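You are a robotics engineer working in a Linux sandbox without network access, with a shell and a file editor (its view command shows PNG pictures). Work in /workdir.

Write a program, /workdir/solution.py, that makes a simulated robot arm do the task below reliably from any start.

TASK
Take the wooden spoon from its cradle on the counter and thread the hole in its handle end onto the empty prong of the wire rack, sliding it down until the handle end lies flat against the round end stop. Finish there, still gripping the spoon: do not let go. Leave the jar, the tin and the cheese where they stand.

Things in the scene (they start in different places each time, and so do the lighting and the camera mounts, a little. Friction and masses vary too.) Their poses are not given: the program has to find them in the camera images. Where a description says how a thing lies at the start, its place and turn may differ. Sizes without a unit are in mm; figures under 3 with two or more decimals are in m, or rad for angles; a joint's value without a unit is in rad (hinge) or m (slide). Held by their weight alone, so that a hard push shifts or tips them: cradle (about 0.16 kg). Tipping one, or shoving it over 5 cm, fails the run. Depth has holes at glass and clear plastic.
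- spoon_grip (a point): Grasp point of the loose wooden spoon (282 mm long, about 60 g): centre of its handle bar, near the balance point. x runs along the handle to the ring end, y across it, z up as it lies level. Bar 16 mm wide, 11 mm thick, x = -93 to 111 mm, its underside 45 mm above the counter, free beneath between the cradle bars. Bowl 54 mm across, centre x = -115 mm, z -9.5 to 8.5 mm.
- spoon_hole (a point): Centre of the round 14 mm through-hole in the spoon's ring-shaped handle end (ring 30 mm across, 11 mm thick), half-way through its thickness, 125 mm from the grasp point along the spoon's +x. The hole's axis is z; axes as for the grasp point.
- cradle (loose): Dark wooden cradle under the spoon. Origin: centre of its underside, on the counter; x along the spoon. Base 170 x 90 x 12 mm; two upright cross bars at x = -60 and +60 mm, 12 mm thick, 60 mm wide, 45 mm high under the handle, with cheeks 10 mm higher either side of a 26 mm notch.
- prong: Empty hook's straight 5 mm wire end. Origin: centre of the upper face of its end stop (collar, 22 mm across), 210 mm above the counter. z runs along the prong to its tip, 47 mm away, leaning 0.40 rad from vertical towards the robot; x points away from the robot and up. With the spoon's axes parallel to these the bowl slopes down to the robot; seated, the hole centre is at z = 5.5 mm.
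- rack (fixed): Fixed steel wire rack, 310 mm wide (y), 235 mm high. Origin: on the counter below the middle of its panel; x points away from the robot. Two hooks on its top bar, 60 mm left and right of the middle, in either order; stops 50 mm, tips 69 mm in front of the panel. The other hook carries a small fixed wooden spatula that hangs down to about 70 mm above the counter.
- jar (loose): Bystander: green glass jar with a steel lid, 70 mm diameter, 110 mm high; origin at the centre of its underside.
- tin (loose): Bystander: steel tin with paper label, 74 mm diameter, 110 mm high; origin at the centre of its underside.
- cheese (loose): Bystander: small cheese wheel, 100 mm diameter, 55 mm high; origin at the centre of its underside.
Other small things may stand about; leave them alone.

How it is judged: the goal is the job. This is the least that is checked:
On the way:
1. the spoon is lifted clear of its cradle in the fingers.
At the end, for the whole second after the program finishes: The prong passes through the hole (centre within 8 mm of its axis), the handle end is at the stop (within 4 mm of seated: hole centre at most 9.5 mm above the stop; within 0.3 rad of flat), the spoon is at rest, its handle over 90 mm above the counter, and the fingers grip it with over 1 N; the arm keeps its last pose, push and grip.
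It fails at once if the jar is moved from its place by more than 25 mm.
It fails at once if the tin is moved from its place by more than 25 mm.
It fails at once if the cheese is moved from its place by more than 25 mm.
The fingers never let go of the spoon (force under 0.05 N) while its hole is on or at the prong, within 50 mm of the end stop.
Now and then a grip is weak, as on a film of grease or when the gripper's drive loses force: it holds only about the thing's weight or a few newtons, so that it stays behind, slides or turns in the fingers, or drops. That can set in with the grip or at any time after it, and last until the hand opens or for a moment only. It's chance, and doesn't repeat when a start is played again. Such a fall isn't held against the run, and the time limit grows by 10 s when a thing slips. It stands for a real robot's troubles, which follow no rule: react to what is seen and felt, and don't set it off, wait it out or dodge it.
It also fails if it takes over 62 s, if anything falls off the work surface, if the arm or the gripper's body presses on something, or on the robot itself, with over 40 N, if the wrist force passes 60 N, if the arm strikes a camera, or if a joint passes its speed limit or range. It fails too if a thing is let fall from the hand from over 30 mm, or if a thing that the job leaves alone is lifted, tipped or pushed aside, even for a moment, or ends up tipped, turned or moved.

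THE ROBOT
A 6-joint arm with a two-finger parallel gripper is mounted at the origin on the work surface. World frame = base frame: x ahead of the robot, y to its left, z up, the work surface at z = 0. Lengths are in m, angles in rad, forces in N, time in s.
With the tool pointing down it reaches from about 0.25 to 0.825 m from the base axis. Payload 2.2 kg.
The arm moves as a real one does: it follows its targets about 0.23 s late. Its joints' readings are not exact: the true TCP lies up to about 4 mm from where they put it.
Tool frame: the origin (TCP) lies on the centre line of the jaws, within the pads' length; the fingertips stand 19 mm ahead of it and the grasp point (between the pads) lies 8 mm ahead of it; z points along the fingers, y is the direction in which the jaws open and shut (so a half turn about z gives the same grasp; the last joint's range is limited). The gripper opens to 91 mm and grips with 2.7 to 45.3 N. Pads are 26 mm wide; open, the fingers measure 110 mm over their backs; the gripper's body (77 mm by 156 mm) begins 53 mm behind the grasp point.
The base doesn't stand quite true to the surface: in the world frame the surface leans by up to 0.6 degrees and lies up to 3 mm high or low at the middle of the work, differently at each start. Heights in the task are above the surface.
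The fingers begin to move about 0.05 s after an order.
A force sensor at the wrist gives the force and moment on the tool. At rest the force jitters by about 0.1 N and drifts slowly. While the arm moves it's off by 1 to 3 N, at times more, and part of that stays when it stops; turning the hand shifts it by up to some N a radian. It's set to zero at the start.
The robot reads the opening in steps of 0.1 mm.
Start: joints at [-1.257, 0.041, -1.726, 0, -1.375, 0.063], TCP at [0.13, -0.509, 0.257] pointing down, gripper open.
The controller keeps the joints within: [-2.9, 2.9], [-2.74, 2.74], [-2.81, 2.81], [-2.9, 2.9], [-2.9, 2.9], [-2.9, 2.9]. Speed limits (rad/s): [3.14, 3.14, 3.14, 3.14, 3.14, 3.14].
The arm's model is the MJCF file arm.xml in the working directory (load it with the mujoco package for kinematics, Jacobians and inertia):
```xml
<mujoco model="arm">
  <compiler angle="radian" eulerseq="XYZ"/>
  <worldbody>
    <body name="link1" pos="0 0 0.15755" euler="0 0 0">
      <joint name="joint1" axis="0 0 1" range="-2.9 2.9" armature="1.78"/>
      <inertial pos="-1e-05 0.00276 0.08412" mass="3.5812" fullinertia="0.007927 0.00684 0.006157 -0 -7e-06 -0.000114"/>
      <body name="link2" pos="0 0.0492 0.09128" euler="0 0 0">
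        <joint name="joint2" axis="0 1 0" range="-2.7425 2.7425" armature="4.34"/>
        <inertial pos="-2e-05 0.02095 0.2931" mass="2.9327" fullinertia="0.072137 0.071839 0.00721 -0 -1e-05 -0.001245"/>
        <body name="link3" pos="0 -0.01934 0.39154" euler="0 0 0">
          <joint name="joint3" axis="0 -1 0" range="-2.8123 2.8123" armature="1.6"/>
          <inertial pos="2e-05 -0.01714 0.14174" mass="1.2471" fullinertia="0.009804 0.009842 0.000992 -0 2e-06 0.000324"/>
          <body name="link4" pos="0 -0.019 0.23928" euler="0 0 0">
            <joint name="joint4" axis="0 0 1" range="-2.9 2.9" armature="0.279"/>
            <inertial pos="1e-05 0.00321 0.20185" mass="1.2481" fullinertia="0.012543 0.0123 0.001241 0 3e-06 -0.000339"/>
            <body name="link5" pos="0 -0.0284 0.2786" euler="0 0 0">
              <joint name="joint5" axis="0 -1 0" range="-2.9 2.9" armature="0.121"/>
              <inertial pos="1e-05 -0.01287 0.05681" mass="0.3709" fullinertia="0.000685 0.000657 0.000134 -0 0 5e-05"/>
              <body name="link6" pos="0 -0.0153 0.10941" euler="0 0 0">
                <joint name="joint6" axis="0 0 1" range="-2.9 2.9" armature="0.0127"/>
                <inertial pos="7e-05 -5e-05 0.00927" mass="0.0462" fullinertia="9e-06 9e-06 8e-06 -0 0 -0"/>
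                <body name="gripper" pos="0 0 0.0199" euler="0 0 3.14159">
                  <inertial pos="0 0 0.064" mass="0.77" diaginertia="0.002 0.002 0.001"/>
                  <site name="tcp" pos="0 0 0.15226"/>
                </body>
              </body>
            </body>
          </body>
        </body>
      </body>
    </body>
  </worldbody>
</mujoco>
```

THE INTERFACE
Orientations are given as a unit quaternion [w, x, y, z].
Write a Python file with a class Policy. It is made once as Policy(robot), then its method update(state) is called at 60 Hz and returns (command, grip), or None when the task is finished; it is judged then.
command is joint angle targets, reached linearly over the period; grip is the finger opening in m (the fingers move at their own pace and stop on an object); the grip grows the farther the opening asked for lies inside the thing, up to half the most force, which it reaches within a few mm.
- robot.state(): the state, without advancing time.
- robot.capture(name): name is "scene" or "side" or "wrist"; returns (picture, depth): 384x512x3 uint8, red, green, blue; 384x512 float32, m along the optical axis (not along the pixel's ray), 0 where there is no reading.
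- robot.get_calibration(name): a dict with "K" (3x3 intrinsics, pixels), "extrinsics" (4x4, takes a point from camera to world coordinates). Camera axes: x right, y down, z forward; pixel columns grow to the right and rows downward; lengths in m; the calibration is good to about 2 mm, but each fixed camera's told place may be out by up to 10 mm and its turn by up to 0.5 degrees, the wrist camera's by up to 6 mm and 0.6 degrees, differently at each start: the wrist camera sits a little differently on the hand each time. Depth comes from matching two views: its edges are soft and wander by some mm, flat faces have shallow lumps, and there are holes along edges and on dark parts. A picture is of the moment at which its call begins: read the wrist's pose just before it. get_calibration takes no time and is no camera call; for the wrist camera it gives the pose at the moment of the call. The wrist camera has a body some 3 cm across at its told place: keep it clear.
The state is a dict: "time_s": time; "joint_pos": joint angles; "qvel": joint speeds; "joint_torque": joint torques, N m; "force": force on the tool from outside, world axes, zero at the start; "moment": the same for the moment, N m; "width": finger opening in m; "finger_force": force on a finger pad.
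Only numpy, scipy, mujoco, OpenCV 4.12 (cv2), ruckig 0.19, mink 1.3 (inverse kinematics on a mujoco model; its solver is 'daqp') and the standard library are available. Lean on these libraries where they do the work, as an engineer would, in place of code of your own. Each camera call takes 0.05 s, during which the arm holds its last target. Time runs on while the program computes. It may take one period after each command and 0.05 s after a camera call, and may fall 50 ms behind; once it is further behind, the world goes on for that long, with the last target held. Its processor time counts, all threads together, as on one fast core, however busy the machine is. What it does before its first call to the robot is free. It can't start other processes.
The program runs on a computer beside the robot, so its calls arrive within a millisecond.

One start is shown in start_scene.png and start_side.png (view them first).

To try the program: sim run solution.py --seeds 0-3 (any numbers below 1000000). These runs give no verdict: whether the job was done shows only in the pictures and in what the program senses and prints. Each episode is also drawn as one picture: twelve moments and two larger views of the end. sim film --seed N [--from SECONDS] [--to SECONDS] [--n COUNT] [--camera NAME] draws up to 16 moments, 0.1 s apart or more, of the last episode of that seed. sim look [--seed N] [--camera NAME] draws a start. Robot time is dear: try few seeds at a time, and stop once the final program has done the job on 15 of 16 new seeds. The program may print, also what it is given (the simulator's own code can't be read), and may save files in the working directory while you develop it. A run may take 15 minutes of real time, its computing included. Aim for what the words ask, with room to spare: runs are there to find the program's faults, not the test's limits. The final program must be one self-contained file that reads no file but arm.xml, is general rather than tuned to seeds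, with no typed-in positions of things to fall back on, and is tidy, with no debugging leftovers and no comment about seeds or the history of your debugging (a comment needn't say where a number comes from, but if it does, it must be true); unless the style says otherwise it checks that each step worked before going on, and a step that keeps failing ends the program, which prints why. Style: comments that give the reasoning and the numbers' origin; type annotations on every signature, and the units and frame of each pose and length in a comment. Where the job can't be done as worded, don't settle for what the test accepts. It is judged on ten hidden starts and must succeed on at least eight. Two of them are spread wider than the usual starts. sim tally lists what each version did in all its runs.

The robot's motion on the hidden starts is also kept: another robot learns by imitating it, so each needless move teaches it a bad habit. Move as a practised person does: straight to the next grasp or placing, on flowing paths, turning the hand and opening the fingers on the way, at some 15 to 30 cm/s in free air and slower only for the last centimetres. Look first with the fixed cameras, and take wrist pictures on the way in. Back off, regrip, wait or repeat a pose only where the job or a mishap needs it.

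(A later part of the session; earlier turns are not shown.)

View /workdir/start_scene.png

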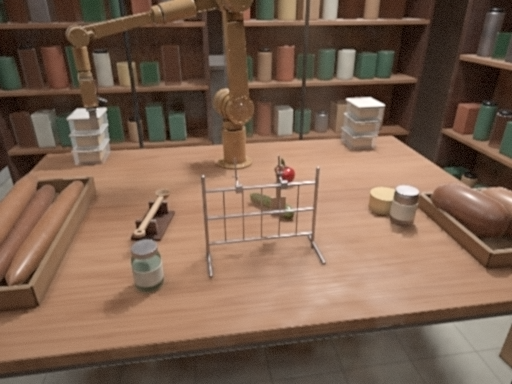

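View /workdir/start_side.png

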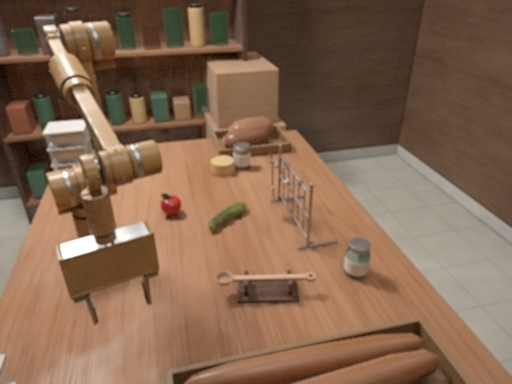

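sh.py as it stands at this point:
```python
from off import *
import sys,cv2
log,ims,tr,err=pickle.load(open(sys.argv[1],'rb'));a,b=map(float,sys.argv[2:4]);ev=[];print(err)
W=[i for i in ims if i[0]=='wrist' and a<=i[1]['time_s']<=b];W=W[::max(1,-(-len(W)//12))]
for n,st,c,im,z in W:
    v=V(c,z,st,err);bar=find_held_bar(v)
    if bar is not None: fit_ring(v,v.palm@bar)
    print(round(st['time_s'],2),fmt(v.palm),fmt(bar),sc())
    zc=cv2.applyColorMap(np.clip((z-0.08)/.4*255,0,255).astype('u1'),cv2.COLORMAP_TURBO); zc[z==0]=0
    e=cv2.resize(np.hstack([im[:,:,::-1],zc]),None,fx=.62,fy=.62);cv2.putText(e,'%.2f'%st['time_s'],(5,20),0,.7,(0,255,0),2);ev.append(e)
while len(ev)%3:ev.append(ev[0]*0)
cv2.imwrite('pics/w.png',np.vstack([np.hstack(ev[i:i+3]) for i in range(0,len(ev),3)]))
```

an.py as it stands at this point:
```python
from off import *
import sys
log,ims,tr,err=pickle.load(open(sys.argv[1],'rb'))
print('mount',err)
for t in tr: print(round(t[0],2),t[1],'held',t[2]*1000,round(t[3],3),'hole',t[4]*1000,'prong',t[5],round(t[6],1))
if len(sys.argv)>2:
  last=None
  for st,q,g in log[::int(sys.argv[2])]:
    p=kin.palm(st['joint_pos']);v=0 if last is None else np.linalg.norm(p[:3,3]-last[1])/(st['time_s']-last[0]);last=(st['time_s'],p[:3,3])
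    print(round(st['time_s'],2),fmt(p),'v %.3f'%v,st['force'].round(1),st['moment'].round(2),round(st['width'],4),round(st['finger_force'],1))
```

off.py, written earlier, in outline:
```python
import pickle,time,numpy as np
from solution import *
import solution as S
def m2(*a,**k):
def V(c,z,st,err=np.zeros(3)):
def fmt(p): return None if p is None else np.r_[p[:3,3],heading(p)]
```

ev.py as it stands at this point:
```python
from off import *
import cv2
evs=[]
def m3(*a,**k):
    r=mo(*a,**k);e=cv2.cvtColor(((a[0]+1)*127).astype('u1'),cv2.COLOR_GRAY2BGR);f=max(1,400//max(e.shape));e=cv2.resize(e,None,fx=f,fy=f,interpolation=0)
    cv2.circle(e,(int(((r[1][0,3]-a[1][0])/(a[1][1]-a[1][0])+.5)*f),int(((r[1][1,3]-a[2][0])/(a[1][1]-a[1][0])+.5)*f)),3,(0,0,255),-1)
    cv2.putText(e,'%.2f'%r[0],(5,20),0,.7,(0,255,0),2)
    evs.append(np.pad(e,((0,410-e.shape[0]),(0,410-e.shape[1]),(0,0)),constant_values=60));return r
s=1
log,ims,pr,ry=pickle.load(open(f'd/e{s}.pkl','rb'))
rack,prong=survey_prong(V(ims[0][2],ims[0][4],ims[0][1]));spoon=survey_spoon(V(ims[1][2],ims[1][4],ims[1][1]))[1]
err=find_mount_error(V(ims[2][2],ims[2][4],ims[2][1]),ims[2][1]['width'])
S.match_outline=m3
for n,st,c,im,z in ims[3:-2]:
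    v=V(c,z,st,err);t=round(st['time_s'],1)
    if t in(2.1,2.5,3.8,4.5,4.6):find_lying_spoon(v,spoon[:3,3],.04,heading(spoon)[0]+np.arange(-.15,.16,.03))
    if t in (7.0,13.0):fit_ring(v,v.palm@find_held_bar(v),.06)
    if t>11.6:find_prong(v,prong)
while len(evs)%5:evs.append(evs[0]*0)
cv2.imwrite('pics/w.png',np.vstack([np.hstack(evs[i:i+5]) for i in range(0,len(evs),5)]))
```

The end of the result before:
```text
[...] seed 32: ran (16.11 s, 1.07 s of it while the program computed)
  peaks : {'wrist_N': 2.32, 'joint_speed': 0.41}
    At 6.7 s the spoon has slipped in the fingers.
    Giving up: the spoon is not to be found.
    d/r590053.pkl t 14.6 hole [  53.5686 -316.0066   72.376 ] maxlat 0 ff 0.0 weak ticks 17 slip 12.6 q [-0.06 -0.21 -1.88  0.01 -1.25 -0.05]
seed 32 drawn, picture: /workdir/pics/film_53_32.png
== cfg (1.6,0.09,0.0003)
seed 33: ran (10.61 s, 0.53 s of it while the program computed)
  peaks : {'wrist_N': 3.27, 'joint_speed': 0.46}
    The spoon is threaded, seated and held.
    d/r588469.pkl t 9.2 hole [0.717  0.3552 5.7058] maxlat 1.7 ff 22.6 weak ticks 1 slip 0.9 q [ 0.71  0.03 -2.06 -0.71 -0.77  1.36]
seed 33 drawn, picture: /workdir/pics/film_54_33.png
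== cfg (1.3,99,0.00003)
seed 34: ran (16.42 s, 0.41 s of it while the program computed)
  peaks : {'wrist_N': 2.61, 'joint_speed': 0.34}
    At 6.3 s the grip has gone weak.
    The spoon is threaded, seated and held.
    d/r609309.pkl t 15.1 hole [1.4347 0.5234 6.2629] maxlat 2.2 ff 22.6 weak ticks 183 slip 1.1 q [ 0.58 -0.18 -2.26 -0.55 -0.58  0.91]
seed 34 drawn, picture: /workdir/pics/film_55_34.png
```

```bash
cd /workdir; python sh.py d/r535856.pkl 4.9 12; cp pics/w.png pics/w1.png; python sh.py d/r590053.pkl 6.3 15;  python an.py d/r590053.pkl 15 | awk '$1>6'
```

View /workdir/pics/w1.png

View /workdir/pics/w.png

View /workdir/pics/film_53_32.png

```text
[ 0.0038 -0.0054  0.0011]
4.95 [ 0.4646 -0.3279  0.197  -0.2172  0.3832] [-0.0227  0.      0.0018  0.     -0.2202] [0.55]
5.22 [ 0.4617 -0.2853  0.2439 -0.1837  0.5421] None []
5.48 [ 0.4586 -0.2449  0.2523 -0.1504  0.6039] None []
6.73 [ 0.4136 -0.239   0.307  -0.1515  0.2642] None []
7.72 [ 0.3919 -0.3138  0.3064 -0.1523  0.2203] None []
8.91 [ 0.2953 -0.2254  0.3073 -0.1531  0.2222] None []
10.4 [ 0.4908 -0.2924  0.3058 -0.1519  0.219 ] None []
[ 0.0013 -0.0004  0.0027]
6.38 [ 0.444   0.0444  0.2543 -0.0335  0.6238] [-0.0227  0.     -0.005   0.     -0.2107] [0.65]
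6.65 [ 0.4423  0.1114  0.2494 -0.0244  0.6141] None []
8.0 [ 0.3971  0.1598  0.3058 -0.0136  0.2618] None []
10.33 [ 0.4003 -0.2837  0.3062 -0.0137  0.2201] None []
12.72 [ 0.2753  0.1543  0.3062 -0.0135  0.2206] None []
14.57 [ 0.4908 -0.0607  0.3061 -0.013   0.2197] None []
mount [ 0.0013 -0.0004  0.0027]
6.17 True held [100.7875  -0.5    -25.8979] -0.22 hole [   2.8059 -270.8045   86.2062] prong [0.5725 0.2525 0.21  ] 22.6
6.43 True held [ 96.6393   0.5    -30.5443] -0.211 hole [  -1.9496 -197.3757   80.3256] prong [0.5725 0.2525 0.21  ] 0.0
6.7 False held [ 96.6393   0.5    -30.5443] -0.211 hole [  -0.9361 -127.0992   81.0216] prong [0.5725 0.2525 0.21  ] 0.0
6.12 [ 0.4441 -0.0274  0.2527 -0.0425  0.6185] v 0.269 [1.6 0.4 0.3] [-0.    0.43  0.01] 0.0159 22.6
6.52 [ 0.4414  0.0791  0.2473 -0.0232  0.6116] v 0.267 [-1.6  1.3  1.3] [0.05 0.4  0.05] 0.0199 0.0
6.82 [ 0.4449  0.1576  0.2581 -0.0098  0.6222] v 0.265 [1.6 3.2 1.1] [0.15 0.31 0.13] 0.0073 0.0
7.07 [ 0.443   0.1582  0.2548 -0.0175  0.6166] v 0.015 [0.6 0.5 0.2] [-0.02  0.37  0.01] 0.028 0.0
7.32 [ 0.4408  0.1591  0.2702 -0.0092  0.6075] v 0.062 [ 1.5  0.6 -1.2] [0.   0.38 0.03] 0.0558 0.0
7.57 [ 0.4305  0.1589  0.2984 -0.0144  0.5283] v 0.120 [ 1.5  0.1 -0.5] [0.   0.32 0.01] 0.0835 0.0
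7.82 [ 0.4093  0.1594  0.305  -0.0158  0.3521] v 0.089 [2.6 0.7 1.2] [0.   0.21 0.04] 0.09 0.0
8.33 [ 0.393   0.1599  0.3051 -0.0142  0.2199] v 0.032 [1.1 0.6 0.4] [-0.    0.13  0.04] 0.09 0.0
8.58 [ 0.3953  0.1375  0.3101 -0.0128  0.2264] v 0.092 [1.8 1.7 0.9] [0.05 0.13 0.05] 0.09 0.0
8.83 [ 0.3958  0.0805  0.3065 -0.0132  0.2193] v 0.228 [ 1.3 -0.2  1.3] [0.02 0.14 0.02] 0.09 0.0
9.08 [ 0.3974  0.0144  0.3079 -0.0133  0.222 ] v 0.265 [1.5 1.7 1.8] [0.   0.14 0.02] 0.09 0.0
9.33 [ 0.3946 -0.0526  0.3037 -0.0133  0.2125] v 0.269 [0.6 0.9 0.3] [0.02 0.16 0.03] 0.09 0.0
9.58 [ 0.3984 -0.1199  0.3071 -0.0132  0.2191] v 0.270 [ 1.3 -0.1 -1.5] [-0.01  0.13  0.02] 0.09 0.0
9.83 [ 0.3983 -0.1866  0.3058 -0.0135  0.2158] v 0.267 [-0.1  0.1  0.9] [0.01 0.12 0.02] 0.09 0.0
10.08 [ 0.3994 -0.2497  0.3063 -0.0144  0.217 ] v 0.252 [0.6 0.7 1.5] [-0.03  0.13  0.02] 0.09 0.0
10.33 [ 0.4003 -0.2837  0.3062 -0.0137  0.2201] v 0.136 [ 1.  -0.1  0.1] [-0.03  0.14  0.02] 0.09 0.0
10.76 [ 0.4003 -0.2891  0.3077 -0.0158  0.2232] v 0.013 [ 2.3 -1.1  0.6] [-0.06  0.11  0.01] 0.09 0.0
11.01 [ 0.3898 -0.2503  0.3065 -0.0139  0.223 ] v 0.161 [1.4 1.  0.9] [-0.01  0.14  0.03] 0.09 0.0
11.26 [ 0.3747 -0.1916  0.3084 -0.0155  0.2245] v 0.243 [ 0.5 -0.4  0.6] [-0.01  0.14  0.02] 0.09 0.0
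11.51 [ 0.3563 -0.1263  0.3078 -0.0146  0.2232] v 0.271 [ 2.9  1.  -1.6] [0.01 0.13 0.03] 0.09 0.0
11.76 [ 0.3381 -0.061   0.3076 -0.0148  0.2228] v 0.271 [ 2.5  1.9 -0.7] [-0.    0.14  0.03] 0.09 0.0
12.01 [ 0.3199  0.0041  0.3074 -0.0147  0.222 ] v 0.270 [ 1.2 -0.3 -0.7] [-0.    0.13  0.04] 0.09 0.0
12.26 [ 0.3015  0.0688  0.3071 -0.0146  0.2209] v 0.269 [0.8 0.7 0.5] [0.   0.14 0.03] 0.09 0.0
12.51 [ 0.2827  0.1266  0.3036 -0.0123  0.2167] v 0.243 [ 0.7 -0.3  1.4] [0.03 0.17 0.03] 0.09 0.0
12.98 [ 0.2728  0.16    0.306  -0.0152  0.22  ] v 0.074 [1.4 0.7 0.6] [0.01 0.15 0.03] 0.09 0.0
13.23 [ 0.2811  0.1524  0.3062 -0.008   0.2199] v 0.045 [ 1.9  1.6 -0.8] [0.04 0.17 0.03] 0.09 0.0
13.48 [ 0.3151  0.1189  0.306  -0.0123  0.2183] v 0.191 [ 2.2  1.6 -1.6] [0.01 0.14 0.03] 0.09 0.0
13.73 [ 0.3602  0.0738  0.3063 -0.0119  0.2177] v 0.255 [2.5 0.5 1.2] [0.01 0.14 0.03] 0.09 0.0
13.98 [ 0.407   0.0258  0.3065 -0.0119  0.2172] v 0.268 [1.5 0.3 0.4] [0.01 0.13 0.03] 0.09 0.0
14.23 [ 0.4534 -0.0218  0.3066 -0.0124  0.2172] v 0.266 [1.5 1.  1.1] [-0.01  0.12  0.02] 0.09 0.0
14.48 [ 0.4857 -0.0556  0.306  -0.0128  0.2178] v 0.187 [1.6 0.3 0.5] [-0.03  0.1   0.02] 0.09 0.0
```

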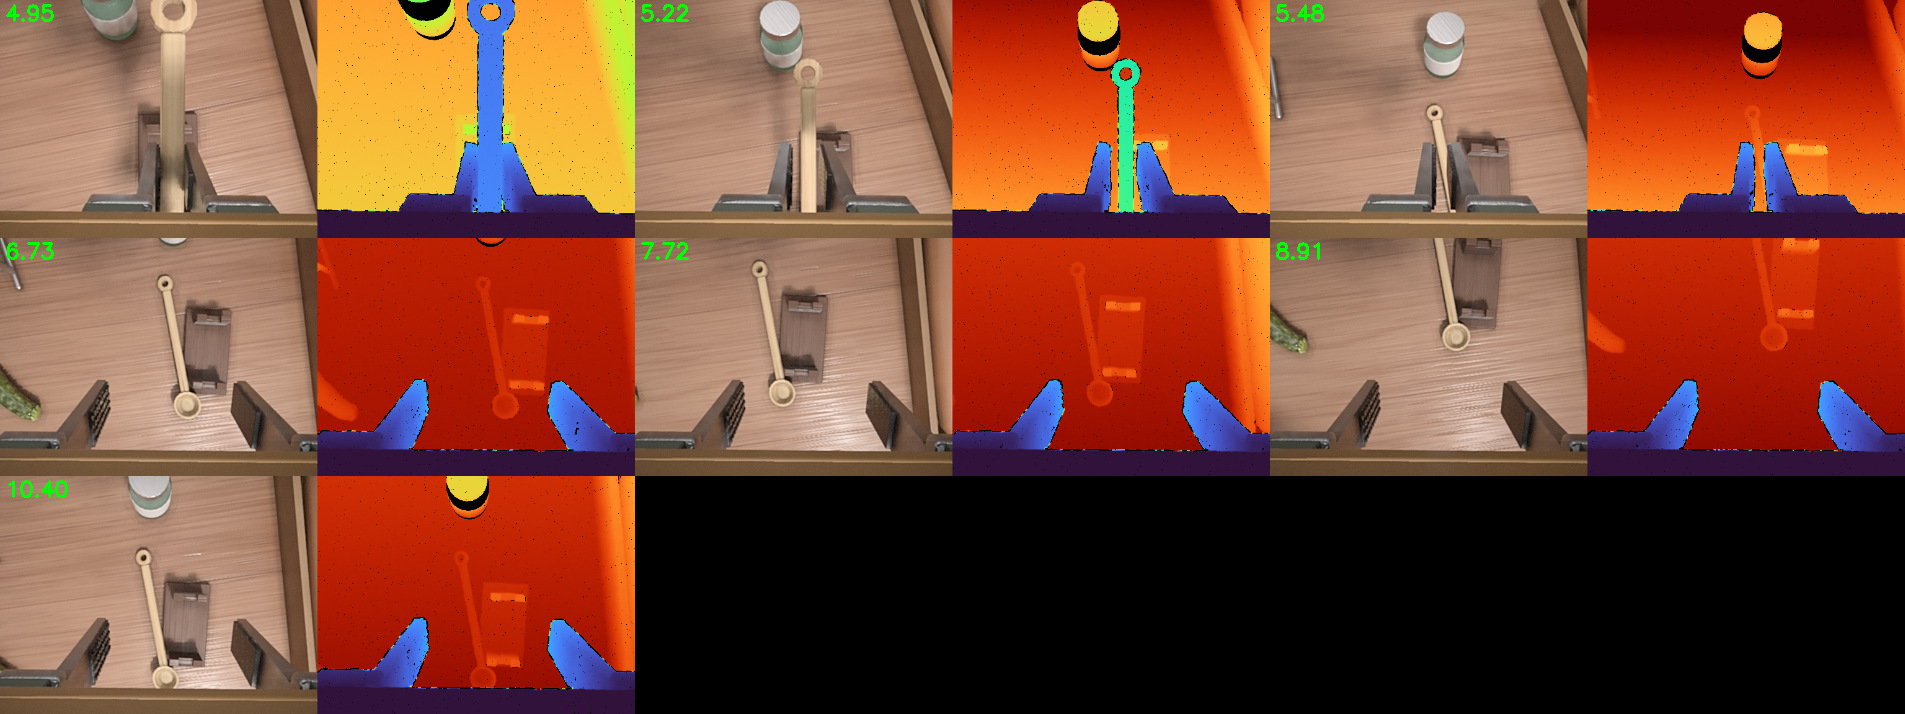

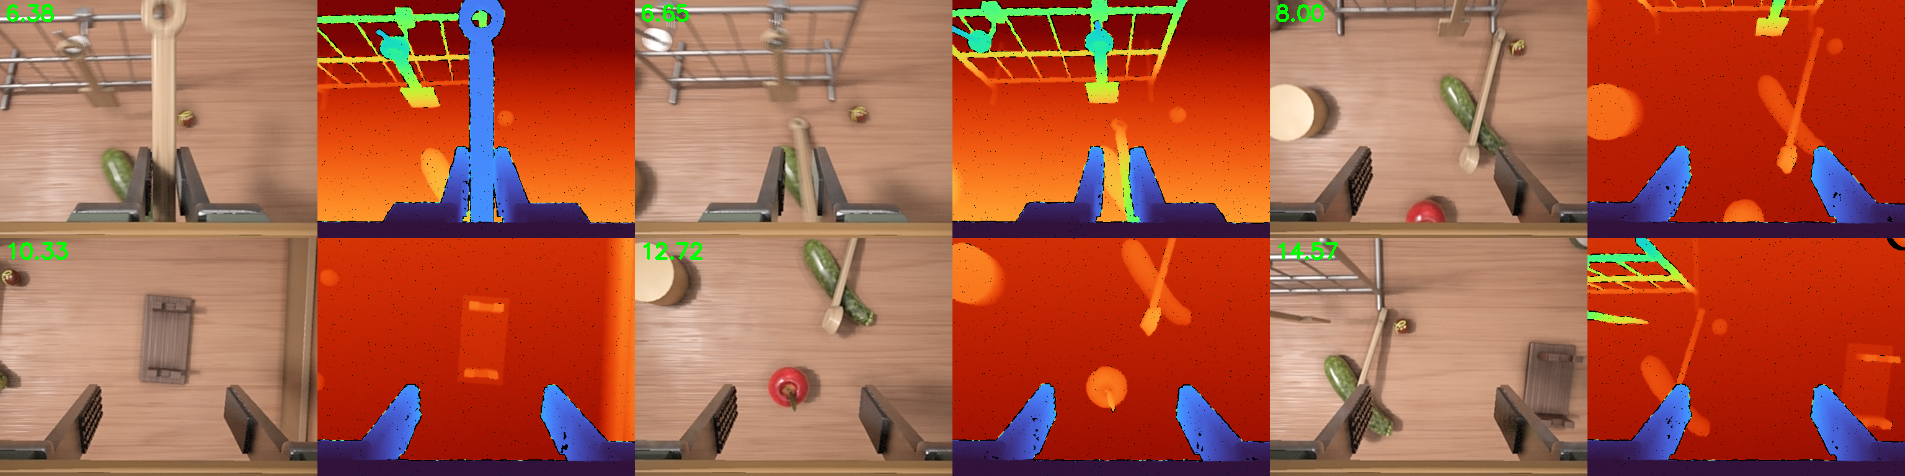

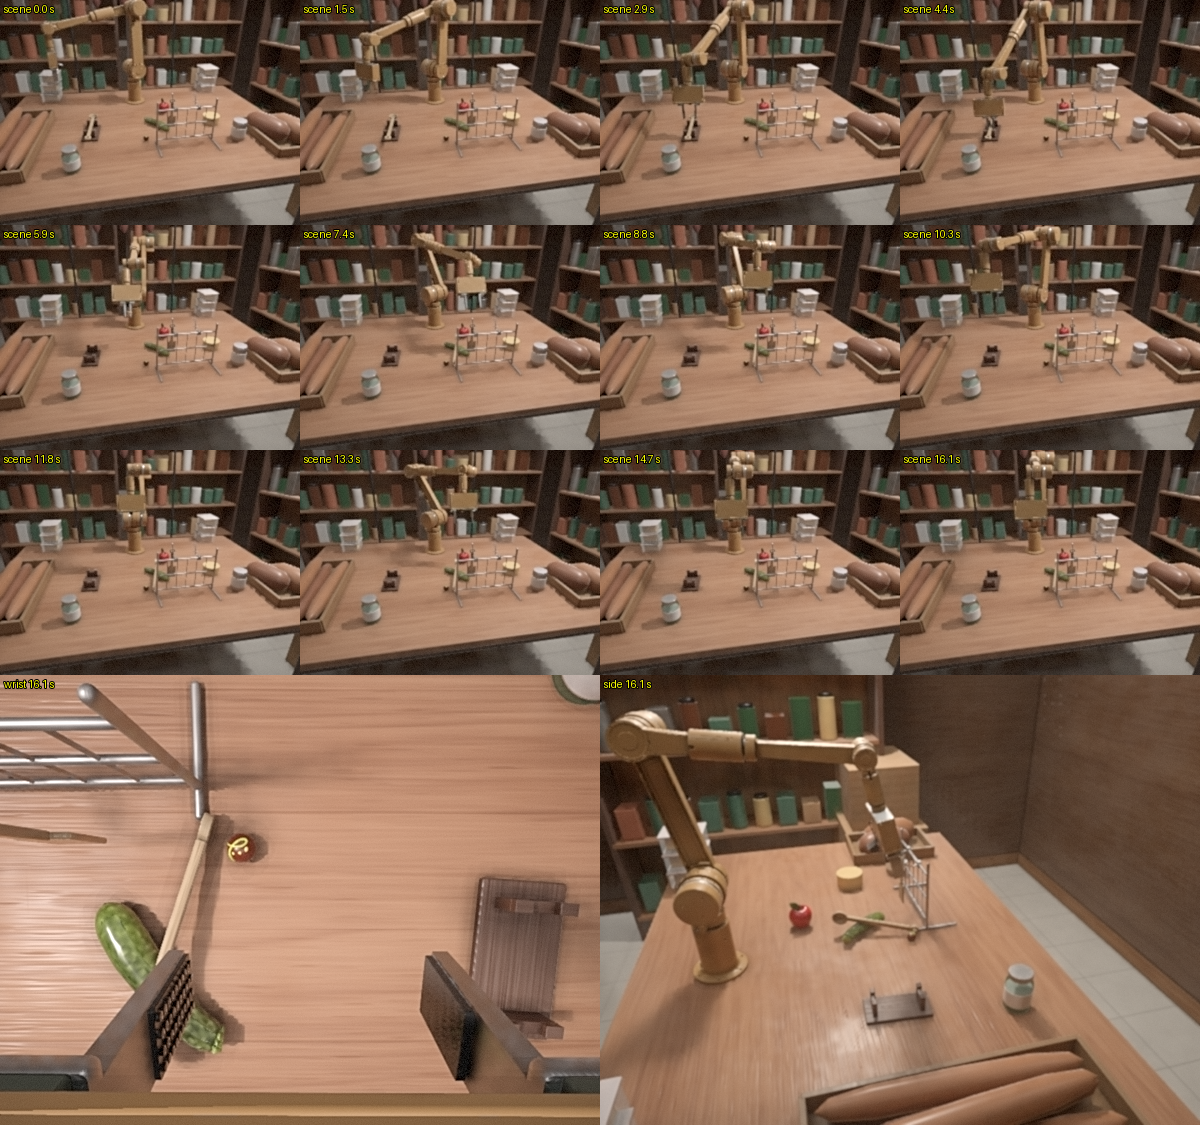

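```bash
cd /workdir; cat > ev.py <<'E'
from off import *
import cv2,sys
evs=[]
def m3(*a,**k):
    r=mo(*a,**k);e=cv2.cvtColor(((a[0]+1)*127).astype('u1'),cv2.COLOR_GRAY2BGR);f=max(1,440//max(e.shape));e=cv2.resize(e,None,fx=f,fy=f,interpolation=0)
    c=np.array([((r[1][0,3]-a[1][0])/(a[1][1]-a[1][0])+.5)*f,((r[1][1,3]-a[2][0])/(a[1][1]-a[1][0])+.5)*f])
    cv2.circle(e,tuple(c.astype(int)),3,(0,0,255),-1);cv2.line(e,tuple(c.astype(int)),tuple((c+60*r[1][:2,0]).astype(int)),(0,0,255))
    cv2.putText(e,'%.2f'%r[0],(5,20),0,.7,(0,255,0),2)
    evs.append(np.pad(e,((0,450-e.shape[0]),(0,450-e.shape[1]),(0,0)),constant_values=60));return r
S.match_outline=m3
for f in sys.argv[1:]:
  log,ims,tr,err=pickle.load(open(f,'rb'))
  for n,st,c,im,z in ims[3:]:
    if st['width']<.085:continue
    v=V(c,z,st,err);print(fmt(find_lying_spoon(v,v.camera[:3,3],.15,np.arange(-np.pi,np.pi,.07))))
while len(evs)%4:evs.append(evs[0]*0)
cv2.imwrite('pics/w.png',np.vstack([np.hstack(evs[i:i+4]) for i in range(0,len(evs),4)]))
E
python ev.py d/r535856.pkl d/r590053.pkl
```

View /workdir/pics/w.png

```text
None
None
None
None
None
None
None
None
```

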